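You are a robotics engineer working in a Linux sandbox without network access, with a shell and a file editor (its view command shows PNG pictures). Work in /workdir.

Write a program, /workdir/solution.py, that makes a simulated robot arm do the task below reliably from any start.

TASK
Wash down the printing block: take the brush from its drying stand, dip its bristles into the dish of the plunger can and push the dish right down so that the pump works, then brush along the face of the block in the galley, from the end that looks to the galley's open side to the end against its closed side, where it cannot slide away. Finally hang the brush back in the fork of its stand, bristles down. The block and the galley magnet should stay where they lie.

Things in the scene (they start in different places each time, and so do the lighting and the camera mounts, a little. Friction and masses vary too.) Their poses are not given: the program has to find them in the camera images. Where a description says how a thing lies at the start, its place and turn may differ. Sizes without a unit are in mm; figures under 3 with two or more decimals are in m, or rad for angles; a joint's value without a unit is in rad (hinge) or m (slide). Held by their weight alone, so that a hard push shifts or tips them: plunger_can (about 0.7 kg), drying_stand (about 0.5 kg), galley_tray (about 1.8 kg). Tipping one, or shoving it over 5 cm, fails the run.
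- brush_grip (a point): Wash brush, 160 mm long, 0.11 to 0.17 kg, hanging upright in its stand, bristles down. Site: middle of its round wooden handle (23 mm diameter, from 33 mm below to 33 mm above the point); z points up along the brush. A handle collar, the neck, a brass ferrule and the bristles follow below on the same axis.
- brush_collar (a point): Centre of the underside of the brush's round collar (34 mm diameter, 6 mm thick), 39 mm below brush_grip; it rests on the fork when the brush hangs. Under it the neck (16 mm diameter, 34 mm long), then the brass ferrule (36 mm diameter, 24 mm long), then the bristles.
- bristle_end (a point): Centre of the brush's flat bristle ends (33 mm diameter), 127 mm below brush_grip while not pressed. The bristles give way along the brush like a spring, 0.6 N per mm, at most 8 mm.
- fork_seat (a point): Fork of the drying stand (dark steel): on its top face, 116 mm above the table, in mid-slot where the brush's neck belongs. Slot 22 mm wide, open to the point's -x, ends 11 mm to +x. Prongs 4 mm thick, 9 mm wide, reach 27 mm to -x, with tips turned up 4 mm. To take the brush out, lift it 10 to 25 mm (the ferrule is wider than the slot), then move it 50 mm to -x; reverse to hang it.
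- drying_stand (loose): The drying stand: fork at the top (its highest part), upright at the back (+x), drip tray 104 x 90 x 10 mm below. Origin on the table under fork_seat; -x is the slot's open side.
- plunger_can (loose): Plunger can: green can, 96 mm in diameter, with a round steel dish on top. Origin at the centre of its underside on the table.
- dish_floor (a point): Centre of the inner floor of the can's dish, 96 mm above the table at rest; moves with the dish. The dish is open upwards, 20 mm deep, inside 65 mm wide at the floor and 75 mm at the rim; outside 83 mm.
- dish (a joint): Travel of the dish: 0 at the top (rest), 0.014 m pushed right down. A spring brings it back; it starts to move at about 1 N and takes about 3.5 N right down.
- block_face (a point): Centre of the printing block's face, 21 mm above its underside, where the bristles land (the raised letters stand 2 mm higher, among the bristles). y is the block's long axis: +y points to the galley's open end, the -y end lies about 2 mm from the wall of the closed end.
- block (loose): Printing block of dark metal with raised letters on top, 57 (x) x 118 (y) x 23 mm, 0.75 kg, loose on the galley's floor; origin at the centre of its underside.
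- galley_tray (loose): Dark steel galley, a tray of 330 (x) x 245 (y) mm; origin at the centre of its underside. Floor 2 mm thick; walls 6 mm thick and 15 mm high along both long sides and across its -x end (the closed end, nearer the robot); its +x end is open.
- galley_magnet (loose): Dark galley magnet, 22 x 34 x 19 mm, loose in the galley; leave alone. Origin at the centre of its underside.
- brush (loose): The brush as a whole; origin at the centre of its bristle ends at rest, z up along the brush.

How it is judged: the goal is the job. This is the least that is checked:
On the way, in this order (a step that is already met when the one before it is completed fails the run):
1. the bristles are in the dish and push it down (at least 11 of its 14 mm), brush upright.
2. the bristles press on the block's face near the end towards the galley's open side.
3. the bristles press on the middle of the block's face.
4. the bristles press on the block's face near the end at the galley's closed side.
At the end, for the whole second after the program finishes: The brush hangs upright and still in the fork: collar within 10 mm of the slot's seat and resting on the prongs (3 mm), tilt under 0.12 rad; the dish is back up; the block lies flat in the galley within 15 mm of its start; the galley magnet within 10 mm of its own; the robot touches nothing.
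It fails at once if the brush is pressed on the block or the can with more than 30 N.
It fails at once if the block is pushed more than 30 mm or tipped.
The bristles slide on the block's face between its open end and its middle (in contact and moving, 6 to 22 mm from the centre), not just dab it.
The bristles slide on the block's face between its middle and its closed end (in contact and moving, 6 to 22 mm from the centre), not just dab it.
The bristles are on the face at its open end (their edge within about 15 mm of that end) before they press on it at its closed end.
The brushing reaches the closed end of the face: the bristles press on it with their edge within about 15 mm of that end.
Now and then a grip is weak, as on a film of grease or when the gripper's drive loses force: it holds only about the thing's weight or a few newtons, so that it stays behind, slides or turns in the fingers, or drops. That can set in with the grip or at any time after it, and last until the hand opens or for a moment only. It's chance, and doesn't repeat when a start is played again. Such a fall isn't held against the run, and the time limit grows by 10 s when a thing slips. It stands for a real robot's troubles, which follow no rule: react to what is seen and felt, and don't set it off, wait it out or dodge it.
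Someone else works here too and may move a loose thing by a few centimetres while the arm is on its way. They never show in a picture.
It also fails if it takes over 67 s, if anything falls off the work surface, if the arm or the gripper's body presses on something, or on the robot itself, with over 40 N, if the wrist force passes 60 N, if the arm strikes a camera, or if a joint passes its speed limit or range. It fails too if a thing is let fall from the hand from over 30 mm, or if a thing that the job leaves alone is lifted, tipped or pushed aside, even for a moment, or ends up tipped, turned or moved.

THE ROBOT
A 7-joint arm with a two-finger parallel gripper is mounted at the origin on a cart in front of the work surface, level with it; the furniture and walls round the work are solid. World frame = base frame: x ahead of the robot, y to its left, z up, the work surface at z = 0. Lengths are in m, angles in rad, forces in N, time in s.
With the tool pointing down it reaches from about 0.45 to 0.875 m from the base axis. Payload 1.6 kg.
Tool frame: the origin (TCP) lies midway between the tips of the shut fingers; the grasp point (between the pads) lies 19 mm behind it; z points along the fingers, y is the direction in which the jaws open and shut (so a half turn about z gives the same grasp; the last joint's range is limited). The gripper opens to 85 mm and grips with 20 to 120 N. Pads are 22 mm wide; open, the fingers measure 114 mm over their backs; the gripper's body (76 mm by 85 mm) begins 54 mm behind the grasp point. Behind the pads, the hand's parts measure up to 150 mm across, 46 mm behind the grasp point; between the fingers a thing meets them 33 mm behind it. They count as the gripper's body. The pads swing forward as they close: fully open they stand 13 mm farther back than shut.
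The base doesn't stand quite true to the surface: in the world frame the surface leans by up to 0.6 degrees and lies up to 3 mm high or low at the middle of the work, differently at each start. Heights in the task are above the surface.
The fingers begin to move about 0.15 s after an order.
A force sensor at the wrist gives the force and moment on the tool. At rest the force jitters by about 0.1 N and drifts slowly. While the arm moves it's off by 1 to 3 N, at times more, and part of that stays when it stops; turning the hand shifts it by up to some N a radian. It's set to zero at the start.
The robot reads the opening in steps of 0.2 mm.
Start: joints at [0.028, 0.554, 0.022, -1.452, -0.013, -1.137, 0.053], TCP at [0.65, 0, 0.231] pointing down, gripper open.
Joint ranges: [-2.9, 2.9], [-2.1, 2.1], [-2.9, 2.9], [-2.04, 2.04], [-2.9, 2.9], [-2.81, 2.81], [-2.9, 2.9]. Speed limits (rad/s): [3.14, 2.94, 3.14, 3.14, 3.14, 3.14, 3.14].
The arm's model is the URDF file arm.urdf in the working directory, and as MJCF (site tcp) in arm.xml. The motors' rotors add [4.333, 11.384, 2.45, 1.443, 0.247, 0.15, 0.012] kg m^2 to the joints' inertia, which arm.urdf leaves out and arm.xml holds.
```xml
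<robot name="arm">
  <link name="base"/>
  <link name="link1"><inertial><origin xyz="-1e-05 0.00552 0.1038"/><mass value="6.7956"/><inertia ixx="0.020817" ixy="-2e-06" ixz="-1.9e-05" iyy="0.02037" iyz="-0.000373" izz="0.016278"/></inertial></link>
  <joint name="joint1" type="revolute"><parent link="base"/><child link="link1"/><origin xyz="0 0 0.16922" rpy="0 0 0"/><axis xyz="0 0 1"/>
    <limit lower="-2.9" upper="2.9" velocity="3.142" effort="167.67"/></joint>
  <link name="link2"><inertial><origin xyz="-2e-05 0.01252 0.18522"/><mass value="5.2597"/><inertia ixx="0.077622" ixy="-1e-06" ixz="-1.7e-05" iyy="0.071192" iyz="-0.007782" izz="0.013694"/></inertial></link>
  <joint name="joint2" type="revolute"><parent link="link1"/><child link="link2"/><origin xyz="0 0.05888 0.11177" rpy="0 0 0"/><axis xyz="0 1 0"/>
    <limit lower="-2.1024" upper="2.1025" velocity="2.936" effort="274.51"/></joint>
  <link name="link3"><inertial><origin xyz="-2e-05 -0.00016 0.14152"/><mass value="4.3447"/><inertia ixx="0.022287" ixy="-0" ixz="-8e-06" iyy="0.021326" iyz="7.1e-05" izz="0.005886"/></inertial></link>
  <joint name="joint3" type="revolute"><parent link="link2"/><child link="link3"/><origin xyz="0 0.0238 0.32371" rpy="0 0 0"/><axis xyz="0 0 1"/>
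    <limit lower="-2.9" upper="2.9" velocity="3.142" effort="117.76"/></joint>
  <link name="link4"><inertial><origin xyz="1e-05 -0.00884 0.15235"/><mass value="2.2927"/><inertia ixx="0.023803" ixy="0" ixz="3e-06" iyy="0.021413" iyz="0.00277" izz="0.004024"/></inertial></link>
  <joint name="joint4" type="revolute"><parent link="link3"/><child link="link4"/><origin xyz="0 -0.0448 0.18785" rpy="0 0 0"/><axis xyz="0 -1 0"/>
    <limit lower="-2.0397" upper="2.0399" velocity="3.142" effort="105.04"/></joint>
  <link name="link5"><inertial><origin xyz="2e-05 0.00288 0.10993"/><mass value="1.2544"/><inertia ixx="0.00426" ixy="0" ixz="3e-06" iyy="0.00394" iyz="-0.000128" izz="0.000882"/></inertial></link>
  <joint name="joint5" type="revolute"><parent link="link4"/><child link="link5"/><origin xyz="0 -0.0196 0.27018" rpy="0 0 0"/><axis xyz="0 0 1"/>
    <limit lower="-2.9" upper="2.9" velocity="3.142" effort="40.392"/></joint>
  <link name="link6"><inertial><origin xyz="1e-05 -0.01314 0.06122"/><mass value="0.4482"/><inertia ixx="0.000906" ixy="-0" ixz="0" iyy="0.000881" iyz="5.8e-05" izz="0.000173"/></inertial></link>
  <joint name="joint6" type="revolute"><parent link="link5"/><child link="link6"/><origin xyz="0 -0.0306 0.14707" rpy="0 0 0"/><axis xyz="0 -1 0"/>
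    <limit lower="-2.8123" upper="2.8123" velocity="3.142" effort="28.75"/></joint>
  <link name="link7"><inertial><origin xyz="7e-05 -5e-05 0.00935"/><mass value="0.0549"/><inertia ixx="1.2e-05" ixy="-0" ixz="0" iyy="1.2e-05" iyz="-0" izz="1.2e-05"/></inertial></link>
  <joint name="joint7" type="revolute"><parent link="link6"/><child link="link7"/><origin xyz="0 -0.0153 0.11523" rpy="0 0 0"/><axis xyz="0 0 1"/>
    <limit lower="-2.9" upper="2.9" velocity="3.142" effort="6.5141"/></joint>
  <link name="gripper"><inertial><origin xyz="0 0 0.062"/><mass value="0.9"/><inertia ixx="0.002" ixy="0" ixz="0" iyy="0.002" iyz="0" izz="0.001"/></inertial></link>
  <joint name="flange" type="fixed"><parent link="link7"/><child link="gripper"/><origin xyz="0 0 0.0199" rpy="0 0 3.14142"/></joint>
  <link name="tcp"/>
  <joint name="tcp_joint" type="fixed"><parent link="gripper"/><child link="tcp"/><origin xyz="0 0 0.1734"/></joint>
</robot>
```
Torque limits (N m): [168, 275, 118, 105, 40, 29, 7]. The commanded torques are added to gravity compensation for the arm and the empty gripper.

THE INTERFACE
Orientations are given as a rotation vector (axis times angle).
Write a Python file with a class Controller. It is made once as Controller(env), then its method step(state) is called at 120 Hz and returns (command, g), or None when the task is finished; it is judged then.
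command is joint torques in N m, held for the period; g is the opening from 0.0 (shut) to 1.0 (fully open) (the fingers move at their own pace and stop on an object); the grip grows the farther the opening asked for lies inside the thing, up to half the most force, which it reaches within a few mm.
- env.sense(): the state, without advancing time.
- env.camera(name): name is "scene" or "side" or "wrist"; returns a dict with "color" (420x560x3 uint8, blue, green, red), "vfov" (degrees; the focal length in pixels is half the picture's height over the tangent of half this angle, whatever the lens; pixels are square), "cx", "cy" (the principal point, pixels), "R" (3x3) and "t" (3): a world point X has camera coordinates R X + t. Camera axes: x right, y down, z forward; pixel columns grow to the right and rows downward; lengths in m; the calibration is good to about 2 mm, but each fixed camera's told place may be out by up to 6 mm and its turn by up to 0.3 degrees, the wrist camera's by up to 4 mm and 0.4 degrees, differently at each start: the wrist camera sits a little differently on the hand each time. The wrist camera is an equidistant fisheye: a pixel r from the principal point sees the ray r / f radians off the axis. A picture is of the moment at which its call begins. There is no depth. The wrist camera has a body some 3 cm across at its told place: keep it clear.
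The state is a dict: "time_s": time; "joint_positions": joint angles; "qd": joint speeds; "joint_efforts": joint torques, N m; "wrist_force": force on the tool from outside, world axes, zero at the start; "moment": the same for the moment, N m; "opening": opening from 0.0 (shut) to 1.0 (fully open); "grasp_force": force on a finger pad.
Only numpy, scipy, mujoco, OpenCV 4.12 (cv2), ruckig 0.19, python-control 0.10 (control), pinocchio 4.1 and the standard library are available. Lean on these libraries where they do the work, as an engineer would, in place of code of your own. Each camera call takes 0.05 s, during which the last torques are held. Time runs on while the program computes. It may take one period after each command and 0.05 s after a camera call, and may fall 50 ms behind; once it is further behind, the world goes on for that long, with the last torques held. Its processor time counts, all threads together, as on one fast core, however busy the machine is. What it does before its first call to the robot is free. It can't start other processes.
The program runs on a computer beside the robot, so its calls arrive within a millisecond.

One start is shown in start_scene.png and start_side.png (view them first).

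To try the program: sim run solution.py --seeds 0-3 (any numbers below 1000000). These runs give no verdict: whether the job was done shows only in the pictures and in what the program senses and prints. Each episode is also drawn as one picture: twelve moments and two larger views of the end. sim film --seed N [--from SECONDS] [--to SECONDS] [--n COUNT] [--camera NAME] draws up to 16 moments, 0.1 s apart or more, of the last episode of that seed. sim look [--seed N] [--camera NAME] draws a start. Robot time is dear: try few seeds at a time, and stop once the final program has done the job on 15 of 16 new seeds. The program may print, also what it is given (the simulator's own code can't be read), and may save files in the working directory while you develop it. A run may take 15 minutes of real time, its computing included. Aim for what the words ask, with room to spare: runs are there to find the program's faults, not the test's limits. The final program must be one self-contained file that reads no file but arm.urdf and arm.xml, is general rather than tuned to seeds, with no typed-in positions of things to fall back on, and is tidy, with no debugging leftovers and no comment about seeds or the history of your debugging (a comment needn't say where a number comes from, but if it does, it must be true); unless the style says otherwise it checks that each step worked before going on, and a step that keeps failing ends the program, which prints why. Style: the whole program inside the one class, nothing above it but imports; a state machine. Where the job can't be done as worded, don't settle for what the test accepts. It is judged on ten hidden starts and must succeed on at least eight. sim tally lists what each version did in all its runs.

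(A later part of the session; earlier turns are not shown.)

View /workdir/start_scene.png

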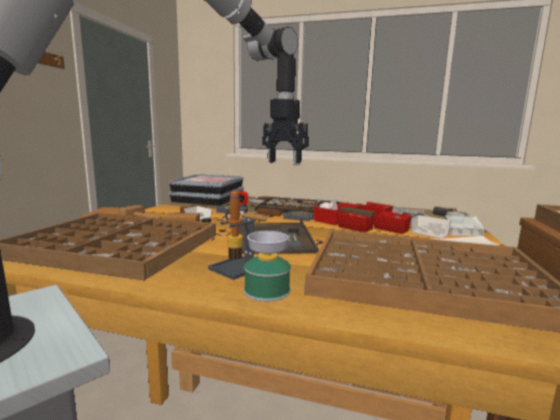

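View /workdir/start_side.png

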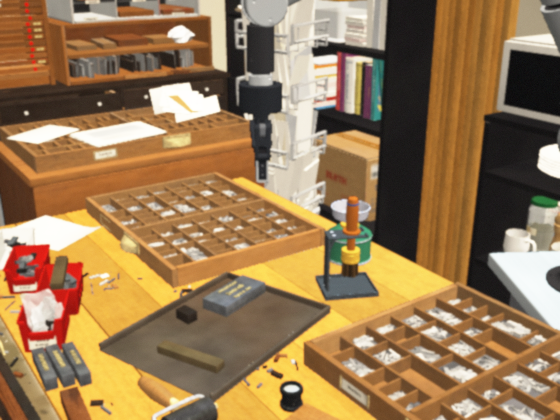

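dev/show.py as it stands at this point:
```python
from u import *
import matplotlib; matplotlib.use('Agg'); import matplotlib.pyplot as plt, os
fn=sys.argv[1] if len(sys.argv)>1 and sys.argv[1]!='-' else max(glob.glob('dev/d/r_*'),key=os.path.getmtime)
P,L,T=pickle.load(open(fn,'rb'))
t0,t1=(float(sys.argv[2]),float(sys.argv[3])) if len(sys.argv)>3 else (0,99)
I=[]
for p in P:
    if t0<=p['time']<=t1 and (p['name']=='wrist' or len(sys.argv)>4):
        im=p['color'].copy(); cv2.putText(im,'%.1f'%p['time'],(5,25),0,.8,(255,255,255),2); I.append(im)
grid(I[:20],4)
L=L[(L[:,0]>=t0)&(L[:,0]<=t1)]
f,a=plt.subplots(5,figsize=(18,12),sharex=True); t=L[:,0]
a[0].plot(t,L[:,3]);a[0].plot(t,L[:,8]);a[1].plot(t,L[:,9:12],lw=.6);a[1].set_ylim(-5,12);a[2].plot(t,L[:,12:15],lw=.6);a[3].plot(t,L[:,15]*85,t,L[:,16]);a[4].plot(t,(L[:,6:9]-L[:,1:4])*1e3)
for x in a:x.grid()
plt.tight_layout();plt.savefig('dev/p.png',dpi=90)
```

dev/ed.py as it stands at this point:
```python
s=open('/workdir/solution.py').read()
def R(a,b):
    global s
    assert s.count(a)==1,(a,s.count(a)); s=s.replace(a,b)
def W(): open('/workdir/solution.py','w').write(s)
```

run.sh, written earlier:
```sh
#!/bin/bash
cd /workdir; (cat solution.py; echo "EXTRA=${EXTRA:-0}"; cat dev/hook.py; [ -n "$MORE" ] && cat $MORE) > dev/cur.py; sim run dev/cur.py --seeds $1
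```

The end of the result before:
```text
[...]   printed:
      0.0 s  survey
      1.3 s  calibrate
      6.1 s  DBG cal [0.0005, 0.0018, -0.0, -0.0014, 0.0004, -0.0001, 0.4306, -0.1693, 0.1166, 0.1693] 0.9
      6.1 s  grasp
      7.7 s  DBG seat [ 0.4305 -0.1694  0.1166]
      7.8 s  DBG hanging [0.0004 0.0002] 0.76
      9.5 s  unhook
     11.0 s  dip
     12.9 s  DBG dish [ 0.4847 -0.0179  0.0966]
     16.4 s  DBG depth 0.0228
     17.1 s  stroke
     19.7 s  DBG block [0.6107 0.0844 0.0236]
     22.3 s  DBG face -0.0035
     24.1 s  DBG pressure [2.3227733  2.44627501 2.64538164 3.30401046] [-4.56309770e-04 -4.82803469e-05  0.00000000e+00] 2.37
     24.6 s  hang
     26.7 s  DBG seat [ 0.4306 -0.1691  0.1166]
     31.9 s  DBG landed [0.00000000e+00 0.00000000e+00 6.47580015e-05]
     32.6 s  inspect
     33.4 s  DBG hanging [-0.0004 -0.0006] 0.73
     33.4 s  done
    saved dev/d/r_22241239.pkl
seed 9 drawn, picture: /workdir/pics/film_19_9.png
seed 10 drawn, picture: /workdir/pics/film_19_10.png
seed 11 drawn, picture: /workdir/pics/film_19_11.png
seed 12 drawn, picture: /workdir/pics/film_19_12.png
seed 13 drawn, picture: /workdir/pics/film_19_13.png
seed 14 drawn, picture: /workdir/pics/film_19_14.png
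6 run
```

```bash
cd /workdir && cat > dev/drop.py <<'E'

Base2=Controller
class Controller(Base2):
    t0=None
    def step(s,st):
        r=super().step(st)
        if r is None: return r
        if s.t0 is None and s.phase=='stroke' and np.linalg.norm((s.pose[:3]-s.dish)[:2])>0.09:
            s.t0=st['time_s']; print('INJECTED DROP')
        if s.t0 is not None and st['time_s']<s.t0+0.3: return r[0],0.33
        return r
E
MORE=dev/drop.py dev/run.sh 15-16 | grep -v "DBG band"
```

```text
seed 15: ran (56.03 s, 0.17 s of it while the program computed)
  peaks (forces smoothed over 0.04 s; joint_speed as a share of its limit): {'wrist_N': 10.43, 'joint_speed': 0.54}
  printed:
      0.0 s  survey
      1.3 s  calibrate
      6.1 s  DBG cal [-0.0033, 0.0012, -0.0018, -0.002, -0.0026, -0.0004, 0.4316, -0.0352, 0.1131, 0.1081] 1.6
      6.1 s  grasp
      7.5 s  DBG seat [ 0.4317 -0.0353  0.1131]
      7.6 s  DBG hanging [ 0.0007 -0.0001] 0.74
      9.3 s  unhook
     10.8 s  dip
     12.6 s  DBG hold [ 29.2   0.6   0.  134.4] 0.70
     12.6 s  DBG dish [ 0.4389 -0.1667  0.0931]
     16.2 s  DBG hold [2.940e+01 5.000e-01 1.000e-01 1.343e+02] 0.65
     16.2 s  DBG depth 0.0234
     16.9 s  DBG hold [2.920e+01 6.000e-01 1.000e-01 1.345e+02] 0.69
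     16.9 s  stroke
    INJECTED DROP
     18.2 s  the grip has weakened
     18.6 s  stroke: the brush has left the hand
     19.3 s  recover
     22.5 s  DBG loose [ 0.651 -0.109  0.044  0.653 -0.927  0.323] 0.58
     25.7 s  DBG loose [ 0.651 -0.108  0.044  0.646 -0.926  0.313] 0.59
     28.0 s  reseat
     29.4 s  DBG hold [ 44.   -4.2   0.3 135.7] 0.58
     29.4 s  the brush has slid 2 mm and turned 0.01 rad in the hand
     34.1 s  DBG hold [ 44.4  -4.3  -0.3 136.3] 0.68
     34.1 s  the brush has slid 1 mm and turned 0.01 rad in the hand
     34.7 s  gripping afresh
     37.3 s  DBG loose [ 0.441 -0.168  0.213  0.014 -0.017  1.267] 0.69
     38.2 s  stroke
     40.4 s  DBG hold [ 29.2  -0.2  -0.  134.6] 0.68
     41.2 s  DBG hold [ 29.2  -0.2   0.  134.8] 0.70
     41.2 s  DBG block [0.6168 0.0795 0.0201]
     43.6 s  DBG face -0.0008
     45.5 s  DBG hold [ 29.1   0.    0.  134.6] 0.69
     45.5 s  DBG pressure [1.18163976 1.53408899 1.99273181 2.61578991] [ 6.03071748e-04 -1.16422937e-05  0.00000000e+00] 2.31
     46.0 s  DBG hold [2.910e+01 1.000e-01 0.000e+00 1.345e+02] 0.70
     46.0 s  hang
     48.0 s  DBG hold [2.910e+01 1.000e-01 1.000e-01 1.344e+02] 0.69
     48.0 s  DBG seat [ 0.4315 -0.0351  0.1131]
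     49.8 s  DBG hold [ 2.940e+01 -5.000e-01  1.000e-01  1.347e+02] 0.64
     53.2 s  DBG landed [0.00000000e+00 6.93889390e-18 5.64758002e-04]
     53.9 s  inspect
     54.7 s  DBG hanging [-0.0013  0.    ] 0.77
     54.7 s  done
    saved dev/d/r_22250323.pkl
seed 16: stopped at 26.70 s: the force at the wrist passed 60 N (26.7 s, 0.33 s of it while the program computed)
  peaks (forces smoothed over 0.04 s; joint_speed as a share of its limit): {'wrist_N': 61.61, 'joint_speed': 0.44}; upsets: ['plunger_can was moved 20 mm at 4.3 s']
  printed:
      0.0 s  survey
      1.3 s  calibrate
      6.2 s  DBG cal [-0.0003, 0.0032, -0.0007, -0.0016, -0.0003, 0.0009, 0.4961, -0.04, 0.1191, -0.2077] 1.7
      6.2 s  grasp
      7.3 s  DBG seat [ 0.4962 -0.04    0.1191]
      7.5 s  DBG hanging [0.0004 0.0002] 0.72
      9.2 s  unhook
     10.7 s  dip
     12.5 s  DBG hold [2.940e+01 1.000e-01 0.000e+00 1.344e+02] 0.74
     12.5 s  DBG dish [ 0.473  -0.1718  0.0991]
     13.1 s  DBG hold [2.890e+01 1.200e+00 1.000e-01 1.336e+02] 0.73
     13.1 s  DBG dish [ 0.473  -0.1719  0.0991]
     16.4 s  DBG hold [2.930e+01 1.000e-01 0.000e+00 1.347e+02] 0.73
     16.4 s  DBG depth 0.0217
     17.1 s  DBG hold [2.940e+01 1.000e-01 1.000e-01 1.344e+02] 0.76
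     17.1 s  stroke
    INJECTED DROP
     18.4 s  the grip has weakened
     18.8 s  stroke: the brush has left the hand
     19.4 s  recover
     22.6 s  DBG hanging [ 0.0178 -0.0075] 0.17
     22.6 s  DBG loose [ 0.566 -0.138  0.02  -1.09  -0.555 -0.007] 0.48
     25.5 s  DBG loose [ 0.565 -0.138  0.019 -1.202 -0.608 -0.019] 0.56
seed 15 drawn, picture: /workdir/pics/film_21_15.png
seed 16 drawn, picture: /workdir/pics/film_21_16.png
2 run
```

View /workdir/pics/film_21_16.png

```bash
cd /workdir && python dev/show.py dev/d/r_22250323.pkl 17 39; sim film --seed 16 --from 24.5 --to 26.7 --n 8 --camera side
```

View /workdir/dev/m.png

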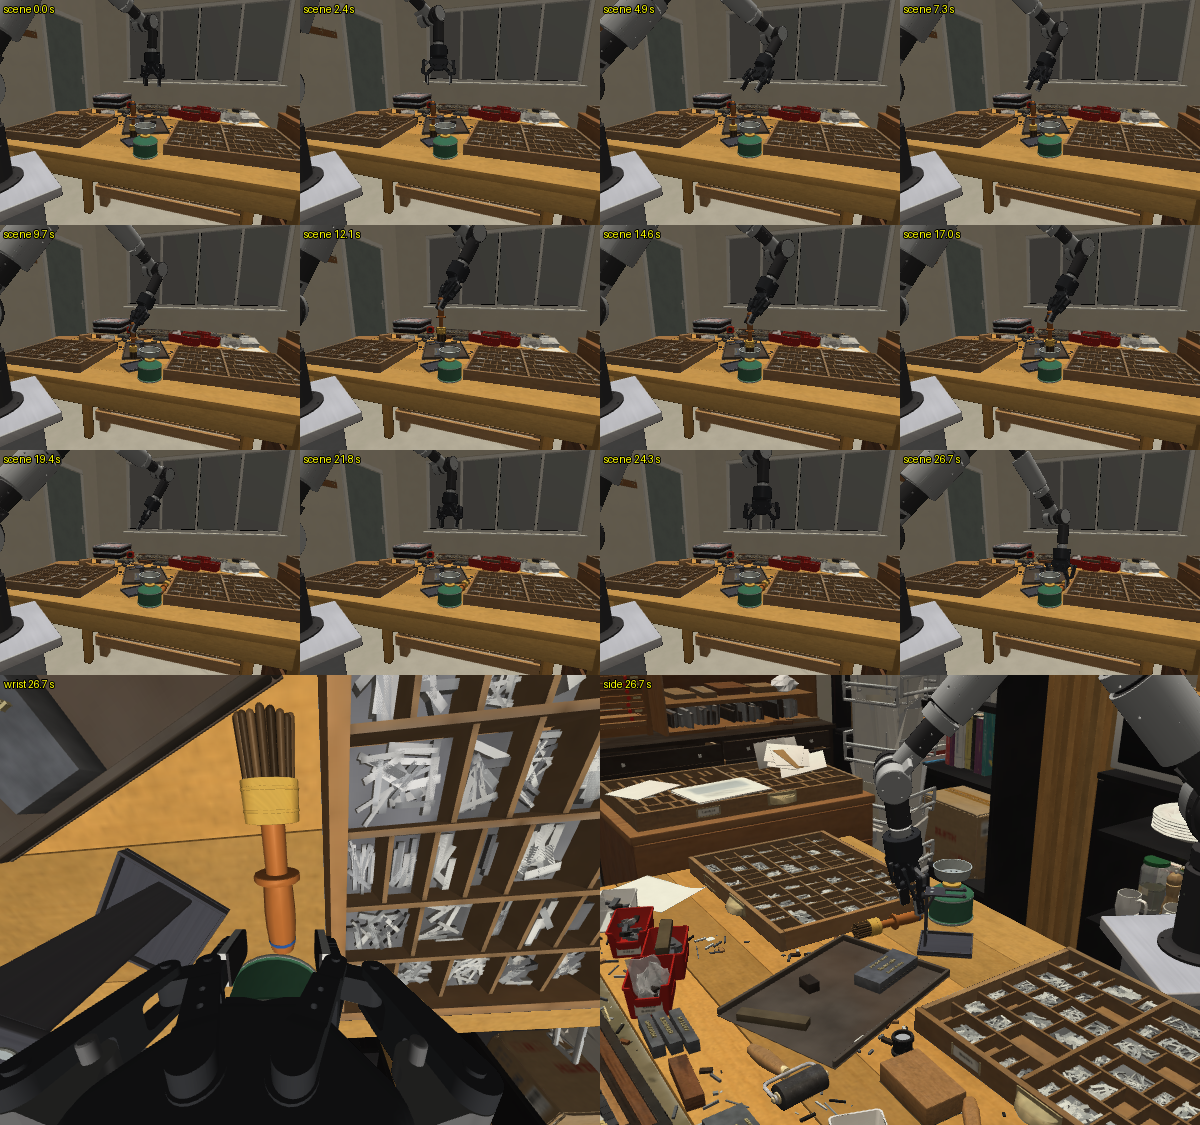

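```text
picture: /workdir/pics/part_0_16.png
```

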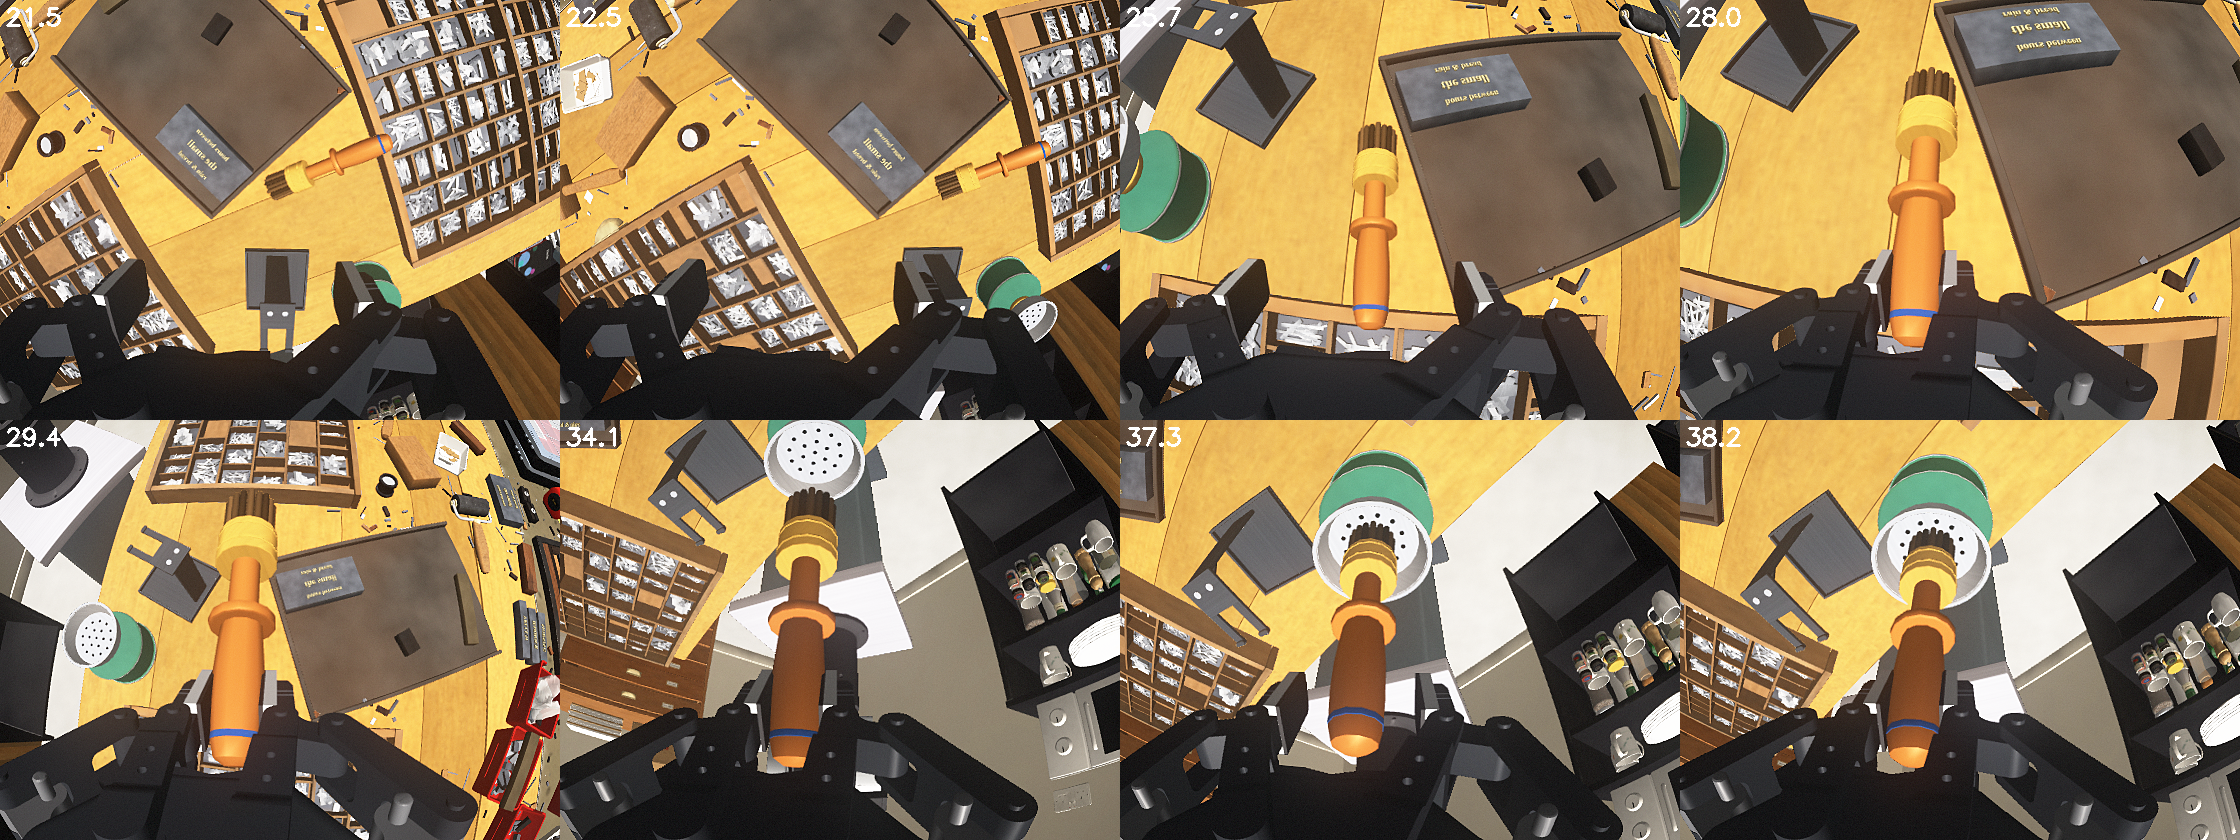

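```bash
cd /workdir/dev && python - <<'E'
from ed import *
R('''        self.plan.max_acceleration = [1.0] * 3 + [4.0] * 2
        self.plan.max_jerk = [8.0] * 3 + [30.0] * 2
''','')
R('''        self.plan.max_velocity = [speed] * 3 + [1.5, 1.0]
        self.arrived = False
''','''        self.plan.max_velocity = [speed] * 3 + [1.5, 1.0]
        self.plan.max_acceleration = [1.0] * 3 + [4.0] * 2
        self.plan.max_jerk = [8.0] * 3 + [30.0] * 2
        self.arrived = False

    def halt(self):
        """Brakes hard and settles where the hand was when the braking began."""
        self.aim(self.pose)
        self.plan.max_acceleration = [3.0] * 3 + [6.0] * 2
        self.plan.max_jerk = [150.0] * 3 + [200.0] * 2
        while not self.arrived:
            yield
''')
R('''                self.aim(self.pose)
                while not self.arrived:
                    yield
                setbacks''','''                yield from self.halt()
                setbacks''')
R('''            if np.linalg.norm(self.forces[-4:].mean(0) - rest) > force:
                self.aim(self.pose, speed)
                while not self.arrived:
                    yield from self.tick()
                return True
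''','''            push = self.forces[-4:] - rest
            if np.linalg.norm(push.mean(0)) > force or np.linalg.norm(push[-1]) > force + 5:
                yield from self.halt()
                return True
''')
R('''        self.opening = self.HALF_OPEN
        yield from self.move(np.r_[pose[:2], self.pose[2], pose[3:]])
        if (yield from self.feel(pose, 6.0, 0.06)):
            yield from self.move(self.at(self.pose[:3] + 0.005 * self.UP), guard=np.inf)
''','''        self.opening = self.NARROW
        yield from self.move(np.r_[pose[:2], self.pose[2], pose[3:]])
        yield from self.wait(0.2)
        if (yield from self.feel(pose, 5.0, 0.03)):
            yield from self.move(self.at(self.pose[:3] + 0.002 * self.UP), guard=np.inf)
            if self.pose[2] - pose[2] > 0.012:
                raise self.Setback("something is in the fingers' way", "recover")
''')
R("    HALF_OPEN = 0.6\n","    HALF_OPEN = 0.6\n    NARROW = 0.42\n")
R("pose[2] + 0.07, pose[3:]])\n        views","pose[2] + 0.065, pose[3:]], speed=0.2)\n        views")
R('''        yield from self.release(1.0)
        last = self.pose[:3]
        yield from self.rise(self.LOOKOUT_Z)
''','''        yield from self.release(max(self.opening, self.NARROW))
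        last = self.pose[:3]
        yield from self.rise(self.LOOKOUT_Z)
        self.opening = 1.0
''')
R('''        pose, _ = self.plan_pickup(handle, axis)
''','''        pose, _ = self.plan_pickup(handle, axis)
        self.opening = self.HALF_OPEN
''')
R('''        yield from self.move(above)
        self.check_hold((yield from self.picture()))
''','''        yield from self.move(above)
        view = yield from self.picture()
        self.check_hold(view)
        self.find_dish(view, self.dish, 0.1)
''')
R("tip + self.GRIP * self.UP), speed=0.15)","tip + self.GRIP * self.UP), speed=0.1)")
W()
E
cd ..; cat > dev/inj.sh <<'E'
#!/bin/bash
# seed, condition, seconds
cat > /workdir/dev/drop_$1.py <<F

Base2=Controller
class Controller(Base2):
    t0=None
    def step(s,st):
        r=super().step(st)
        if r is None: return r
        if s.t0 is None and $2:
            s.t0=st['time_s']; print('INJECTED DROP')
        if s.t0 is not None and st['time_s']<s.t0+$3: return r[0],0.33
        return r
F
MORE=dev/drop_$1.py /workdir/dev/run.sh $1 | grep -v "DBG band" | awk '/^seed|peaks/{print} /INJECTED/{p=1} p'
E
chmod +x dev/inj.sh
dev/inj.sh 16 "s.phase=='stroke' and np.linalg.norm((s.pose[:3]-s.dish)[:2])>0.09" 0.3
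dev/inj.sh 17 "s.phase=='dip' and np.linalg.norm((s.pose[:3]-s.dish)[:2])<0.004" 0.3
dev/inj.sh 18 "s.phase=='stroke' and np.linalg.norm((s.pose[:3]-s.dish)[:2])>0.05" 0.04
```

```text
seed 16: ran (56.38 s, 0.26 s of it while the program computed)
  peaks (forces smoothed over 0.04 s; joint_speed as a share of its limit): {'wrist_N': 6.62, 'joint_speed': 0.44}; upsets: ['plunger_can was moved 20 mm at 4.3 s']
    INJECTED DROP
     18.4 s  the grip has weakened
     18.8 s  stroke: the brush has left the hand
     19.0 s  recover
     22.2 s  DBG hanging [ 0.0201 -0.0038] 0.17
     22.2 s  DBG loose [ 0.556 -0.137  0.02  -1.703 -0.824 -0.018] 0.48
     25.3 s  DBG loose [ 0.556 -0.136  0.02  -1.026 -0.495 -0.008] 0.55
     28.6 s  reseat
     30.2 s  DBG hold [ 98.9  -9.6   0.4 133.5] 0.69
     30.2 s  the brush has slid 1 mm and turned 0.03 rad in the hand
     33.5 s  DBG hold [ 98.8  -9.7   0.4 133.4] 0.75
     33.5 s  the brush has slid 0 mm and turned 0.00 rad in the hand
     34.1 s  gripping afresh
     37.6 s  DBG loose [ 0.477 -0.171  0.223  0.012  0.005  0.969] 0.78
     38.6 s  stroke
     40.7 s  DBG hold [ 29.1   0.3  -0.  133.8] 0.76
     41.6 s  DBG hold [ 2.960e+01  1.000e-01 -0.000e+00  1.337e+02] 0.77
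     41.6 s  DBG block [0.6264 0.0672 0.0261]
     44.2 s  DBG face -0.0051
     46.0 s  DBG hold [ 28.9   1.1   0.  133.1] 0.74
     46.0 s  DBG pressure [2.32550527 2.61238536 2.92075739 3.34368419] [-1.23191065e-03 -8.10004985e-05  0.00000000e+00] 2.44
     46.5 s  DBG hold [ 29.3   0.5  -0.  133.6] 0.74
     46.5 s  hang
     48.4 s  DBG hold [2.910e+01 6.000e-01 1.000e-01 1.334e+02] 0.73
     48.4 s  DBG seat [ 0.496  -0.0402  0.1191]
     50.2 s  DBG hold [ 29.    0.8  -0.  133.4] 0.68
     53.5 s  DBG landed [ 0.          0.         -0.00063524]
     54.2 s  inspect
     55.0 s  DBG hanging [-0.0005  0.0005] 0.74
     55.0 s  done
    saved dev/d/r_22261425.pkl
seed 16 drawn, picture: /workdir/pics/film_22_16.png
seed 16 drawn, picture: /workdir/pics/film_22_16.png
1 run
seed 17: ran (50.89 s, 0.25 s of it while the program computed)
  peaks (forces smoothed over 0.04 s; joint_speed as a share of its limit): {'wrist_N': 6.34, 'joint_speed': 0.45}
    INJECTED DROP
     12.7 s  the grip has weakened
     12.7 s  DBG hold [ 30.7  -2.    0.8 171.8] 0.69
     12.7 s  the brush has slid 38 mm and turned 0.01 rad in the hand
     12.7 s  DBG dish [ 0.4766 -0.1768  0.0968]
     13.1 s  dip: the brush has left the hand
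     13.2 s  recover
     15.9 s  DBG hanging [ 0.0155 -0.0204] 0.15
     15.9 s  DBG loose [ 0.479 -0.178  0.221  0.005 -0.007  1.314] 0.66
     17.7 s  DBG loose [ 0.479 -0.178  0.219 -0.004 -0.011  1.034] 0.67
     21.1 s  reseat
     22.0 s  DBG hold [ 29.3  -0.    0.5 134.4] 0.75
     22.0 s  the brush has slid 0 mm and turned 0.01 rad in the hand
     24.1 s  DBG hold [ 25.   -0.7   0.5 135.2] 0.75
     24.1 s  the brush has slid 1 mm and turned 0.07 rad in the hand
     24.7 s  gripping afresh
     27.1 s  DBG loose [ 0.478 -0.179  0.219  0.006 -0.022  1.401] 0.76
     27.9 s  dip
     28.9 s  DBG hold [ 29.3   0.2   0.3 134.1] 0.75
     28.9 s  DBG dish [ 0.4767 -0.1769  0.0968]
     32.2 s  DBG hold [ 28.8   1.2   0.5 133.3] 0.72
     32.2 s  DBG depth 0.0234
     32.9 s  DBG hold [ 29.    0.7   0.3 133.7] 0.76
     32.9 s  stroke
     35.0 s  DBG hold [2.920e+01 7.000e-01 1.000e-01 1.337e+02] 0.77
     35.9 s  DBG hold [ 28.8   1.5   0.2 133.1] 0.75
     35.9 s  DBG block [0.7329 0.0128 0.0238]
     38.2 s  DBG face -0.0017
     40.2 s  DBG hold [2.900e+01 9.000e-01 1.000e-01 1.336e+02] 0.75
     40.2 s  DBG pressure [1.64126993 1.95484153 2.30498257 3.13158498] [0.00010128 0.00056122 0.        ] 2.66
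     40.7 s  DBG hold [ 28.9   0.8   0.2 133.6] 0.76
     40.7 s  hang
     43.0 s  DBG hold [ 28.7   1.3   0.3 133.3] 0.74
     43.0 s  DBG seat [ 0.4504 -0.0474  0.1168]
     44.8 s  DBG hold [ 28.8   1.3   0.3 133.2] 0.69
     48.0 s  DBG landed [ 0.00000000e+00  0.00000000e+00 -3.52419985e-05]
     48.7 s  inspect
     49.5 s  DBG hanging [-0.0003  0.0003] 0.84
     49.5 s  done
    saved dev/d/r_22267797.pkl
seed 17 drawn, picture: /workdir/pics/film_23_17.png
seed 17 drawn, picture: /workdir/pics/film_23_17.png
1 run
seed 18: ran (37.35 s)
  peaks (forces smoothed over 0.04 s; joint_speed as a share of its limit): {'wrist_N': 6.58, 'joint_speed': 0.45}; upsets: ['plunger_can was moved 35 mm at 8.6 s']
    INJECTED DROP
     18.8 s  the grip has weakened
     19.6 s  DBG hold [ 30.8  -0.8  -0.  161. ] 0.77
     19.6 s  the brush has slid 27 mm and turned 0.01 rad in the hand
     20.4 s  DBG hold [ 30.7  -0.4   0.  160.8] 0.80
     20.4 s  the brush has slid 0 mm and turned 0.00 rad in the hand
     20.4 s  DBG block [0.6358 0.0541 0.0243]
     21.4 s  gripping afresh
     23.3 s  DBG loose [ 0.662  0.084  0.153  0.005 -0.016  0.962] 0.80
     25.0 s  DBG face -0.0031
     26.8 s  DBG hold [2.900e+01 2.000e-01 1.000e-01 1.338e+02] 0.80
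     26.8 s  DBG pressure [2.27302207 2.37887169 2.78240415 3.26657151] [0.00080942 0.00194784 0.        ] 2.21
     27.4 s  DBG hold [ 2.940e+01 -6.000e-01  1.000e-01  1.344e+02] 0.80
     27.4 s  hang
     29.5 s  DBG hold [ 29.4  -0.7   0.2 134.4] 0.82
     29.5 s  DBG seat [ 0.4182 -0.0406  0.1173]
     31.3 s  DBG hold [ 29.3  -0.4   0.2 134.2] 0.76
     34.5 s  DBG landed [ 0.00000000e+00 -6.93889390e-18  2.64758002e-04]
     35.2 s  inspect
     36.0 s  DBG hanging [-0.0014 -0.0006] 0.86
     36.0 s  done
    saved dev/d/r_22271731.pkl
seed 18 drawn, picture: /workdir/pics/film_24_18.png
seed 18 drawn, picture: /workdir/pics/film_24_18.png
1 run
```

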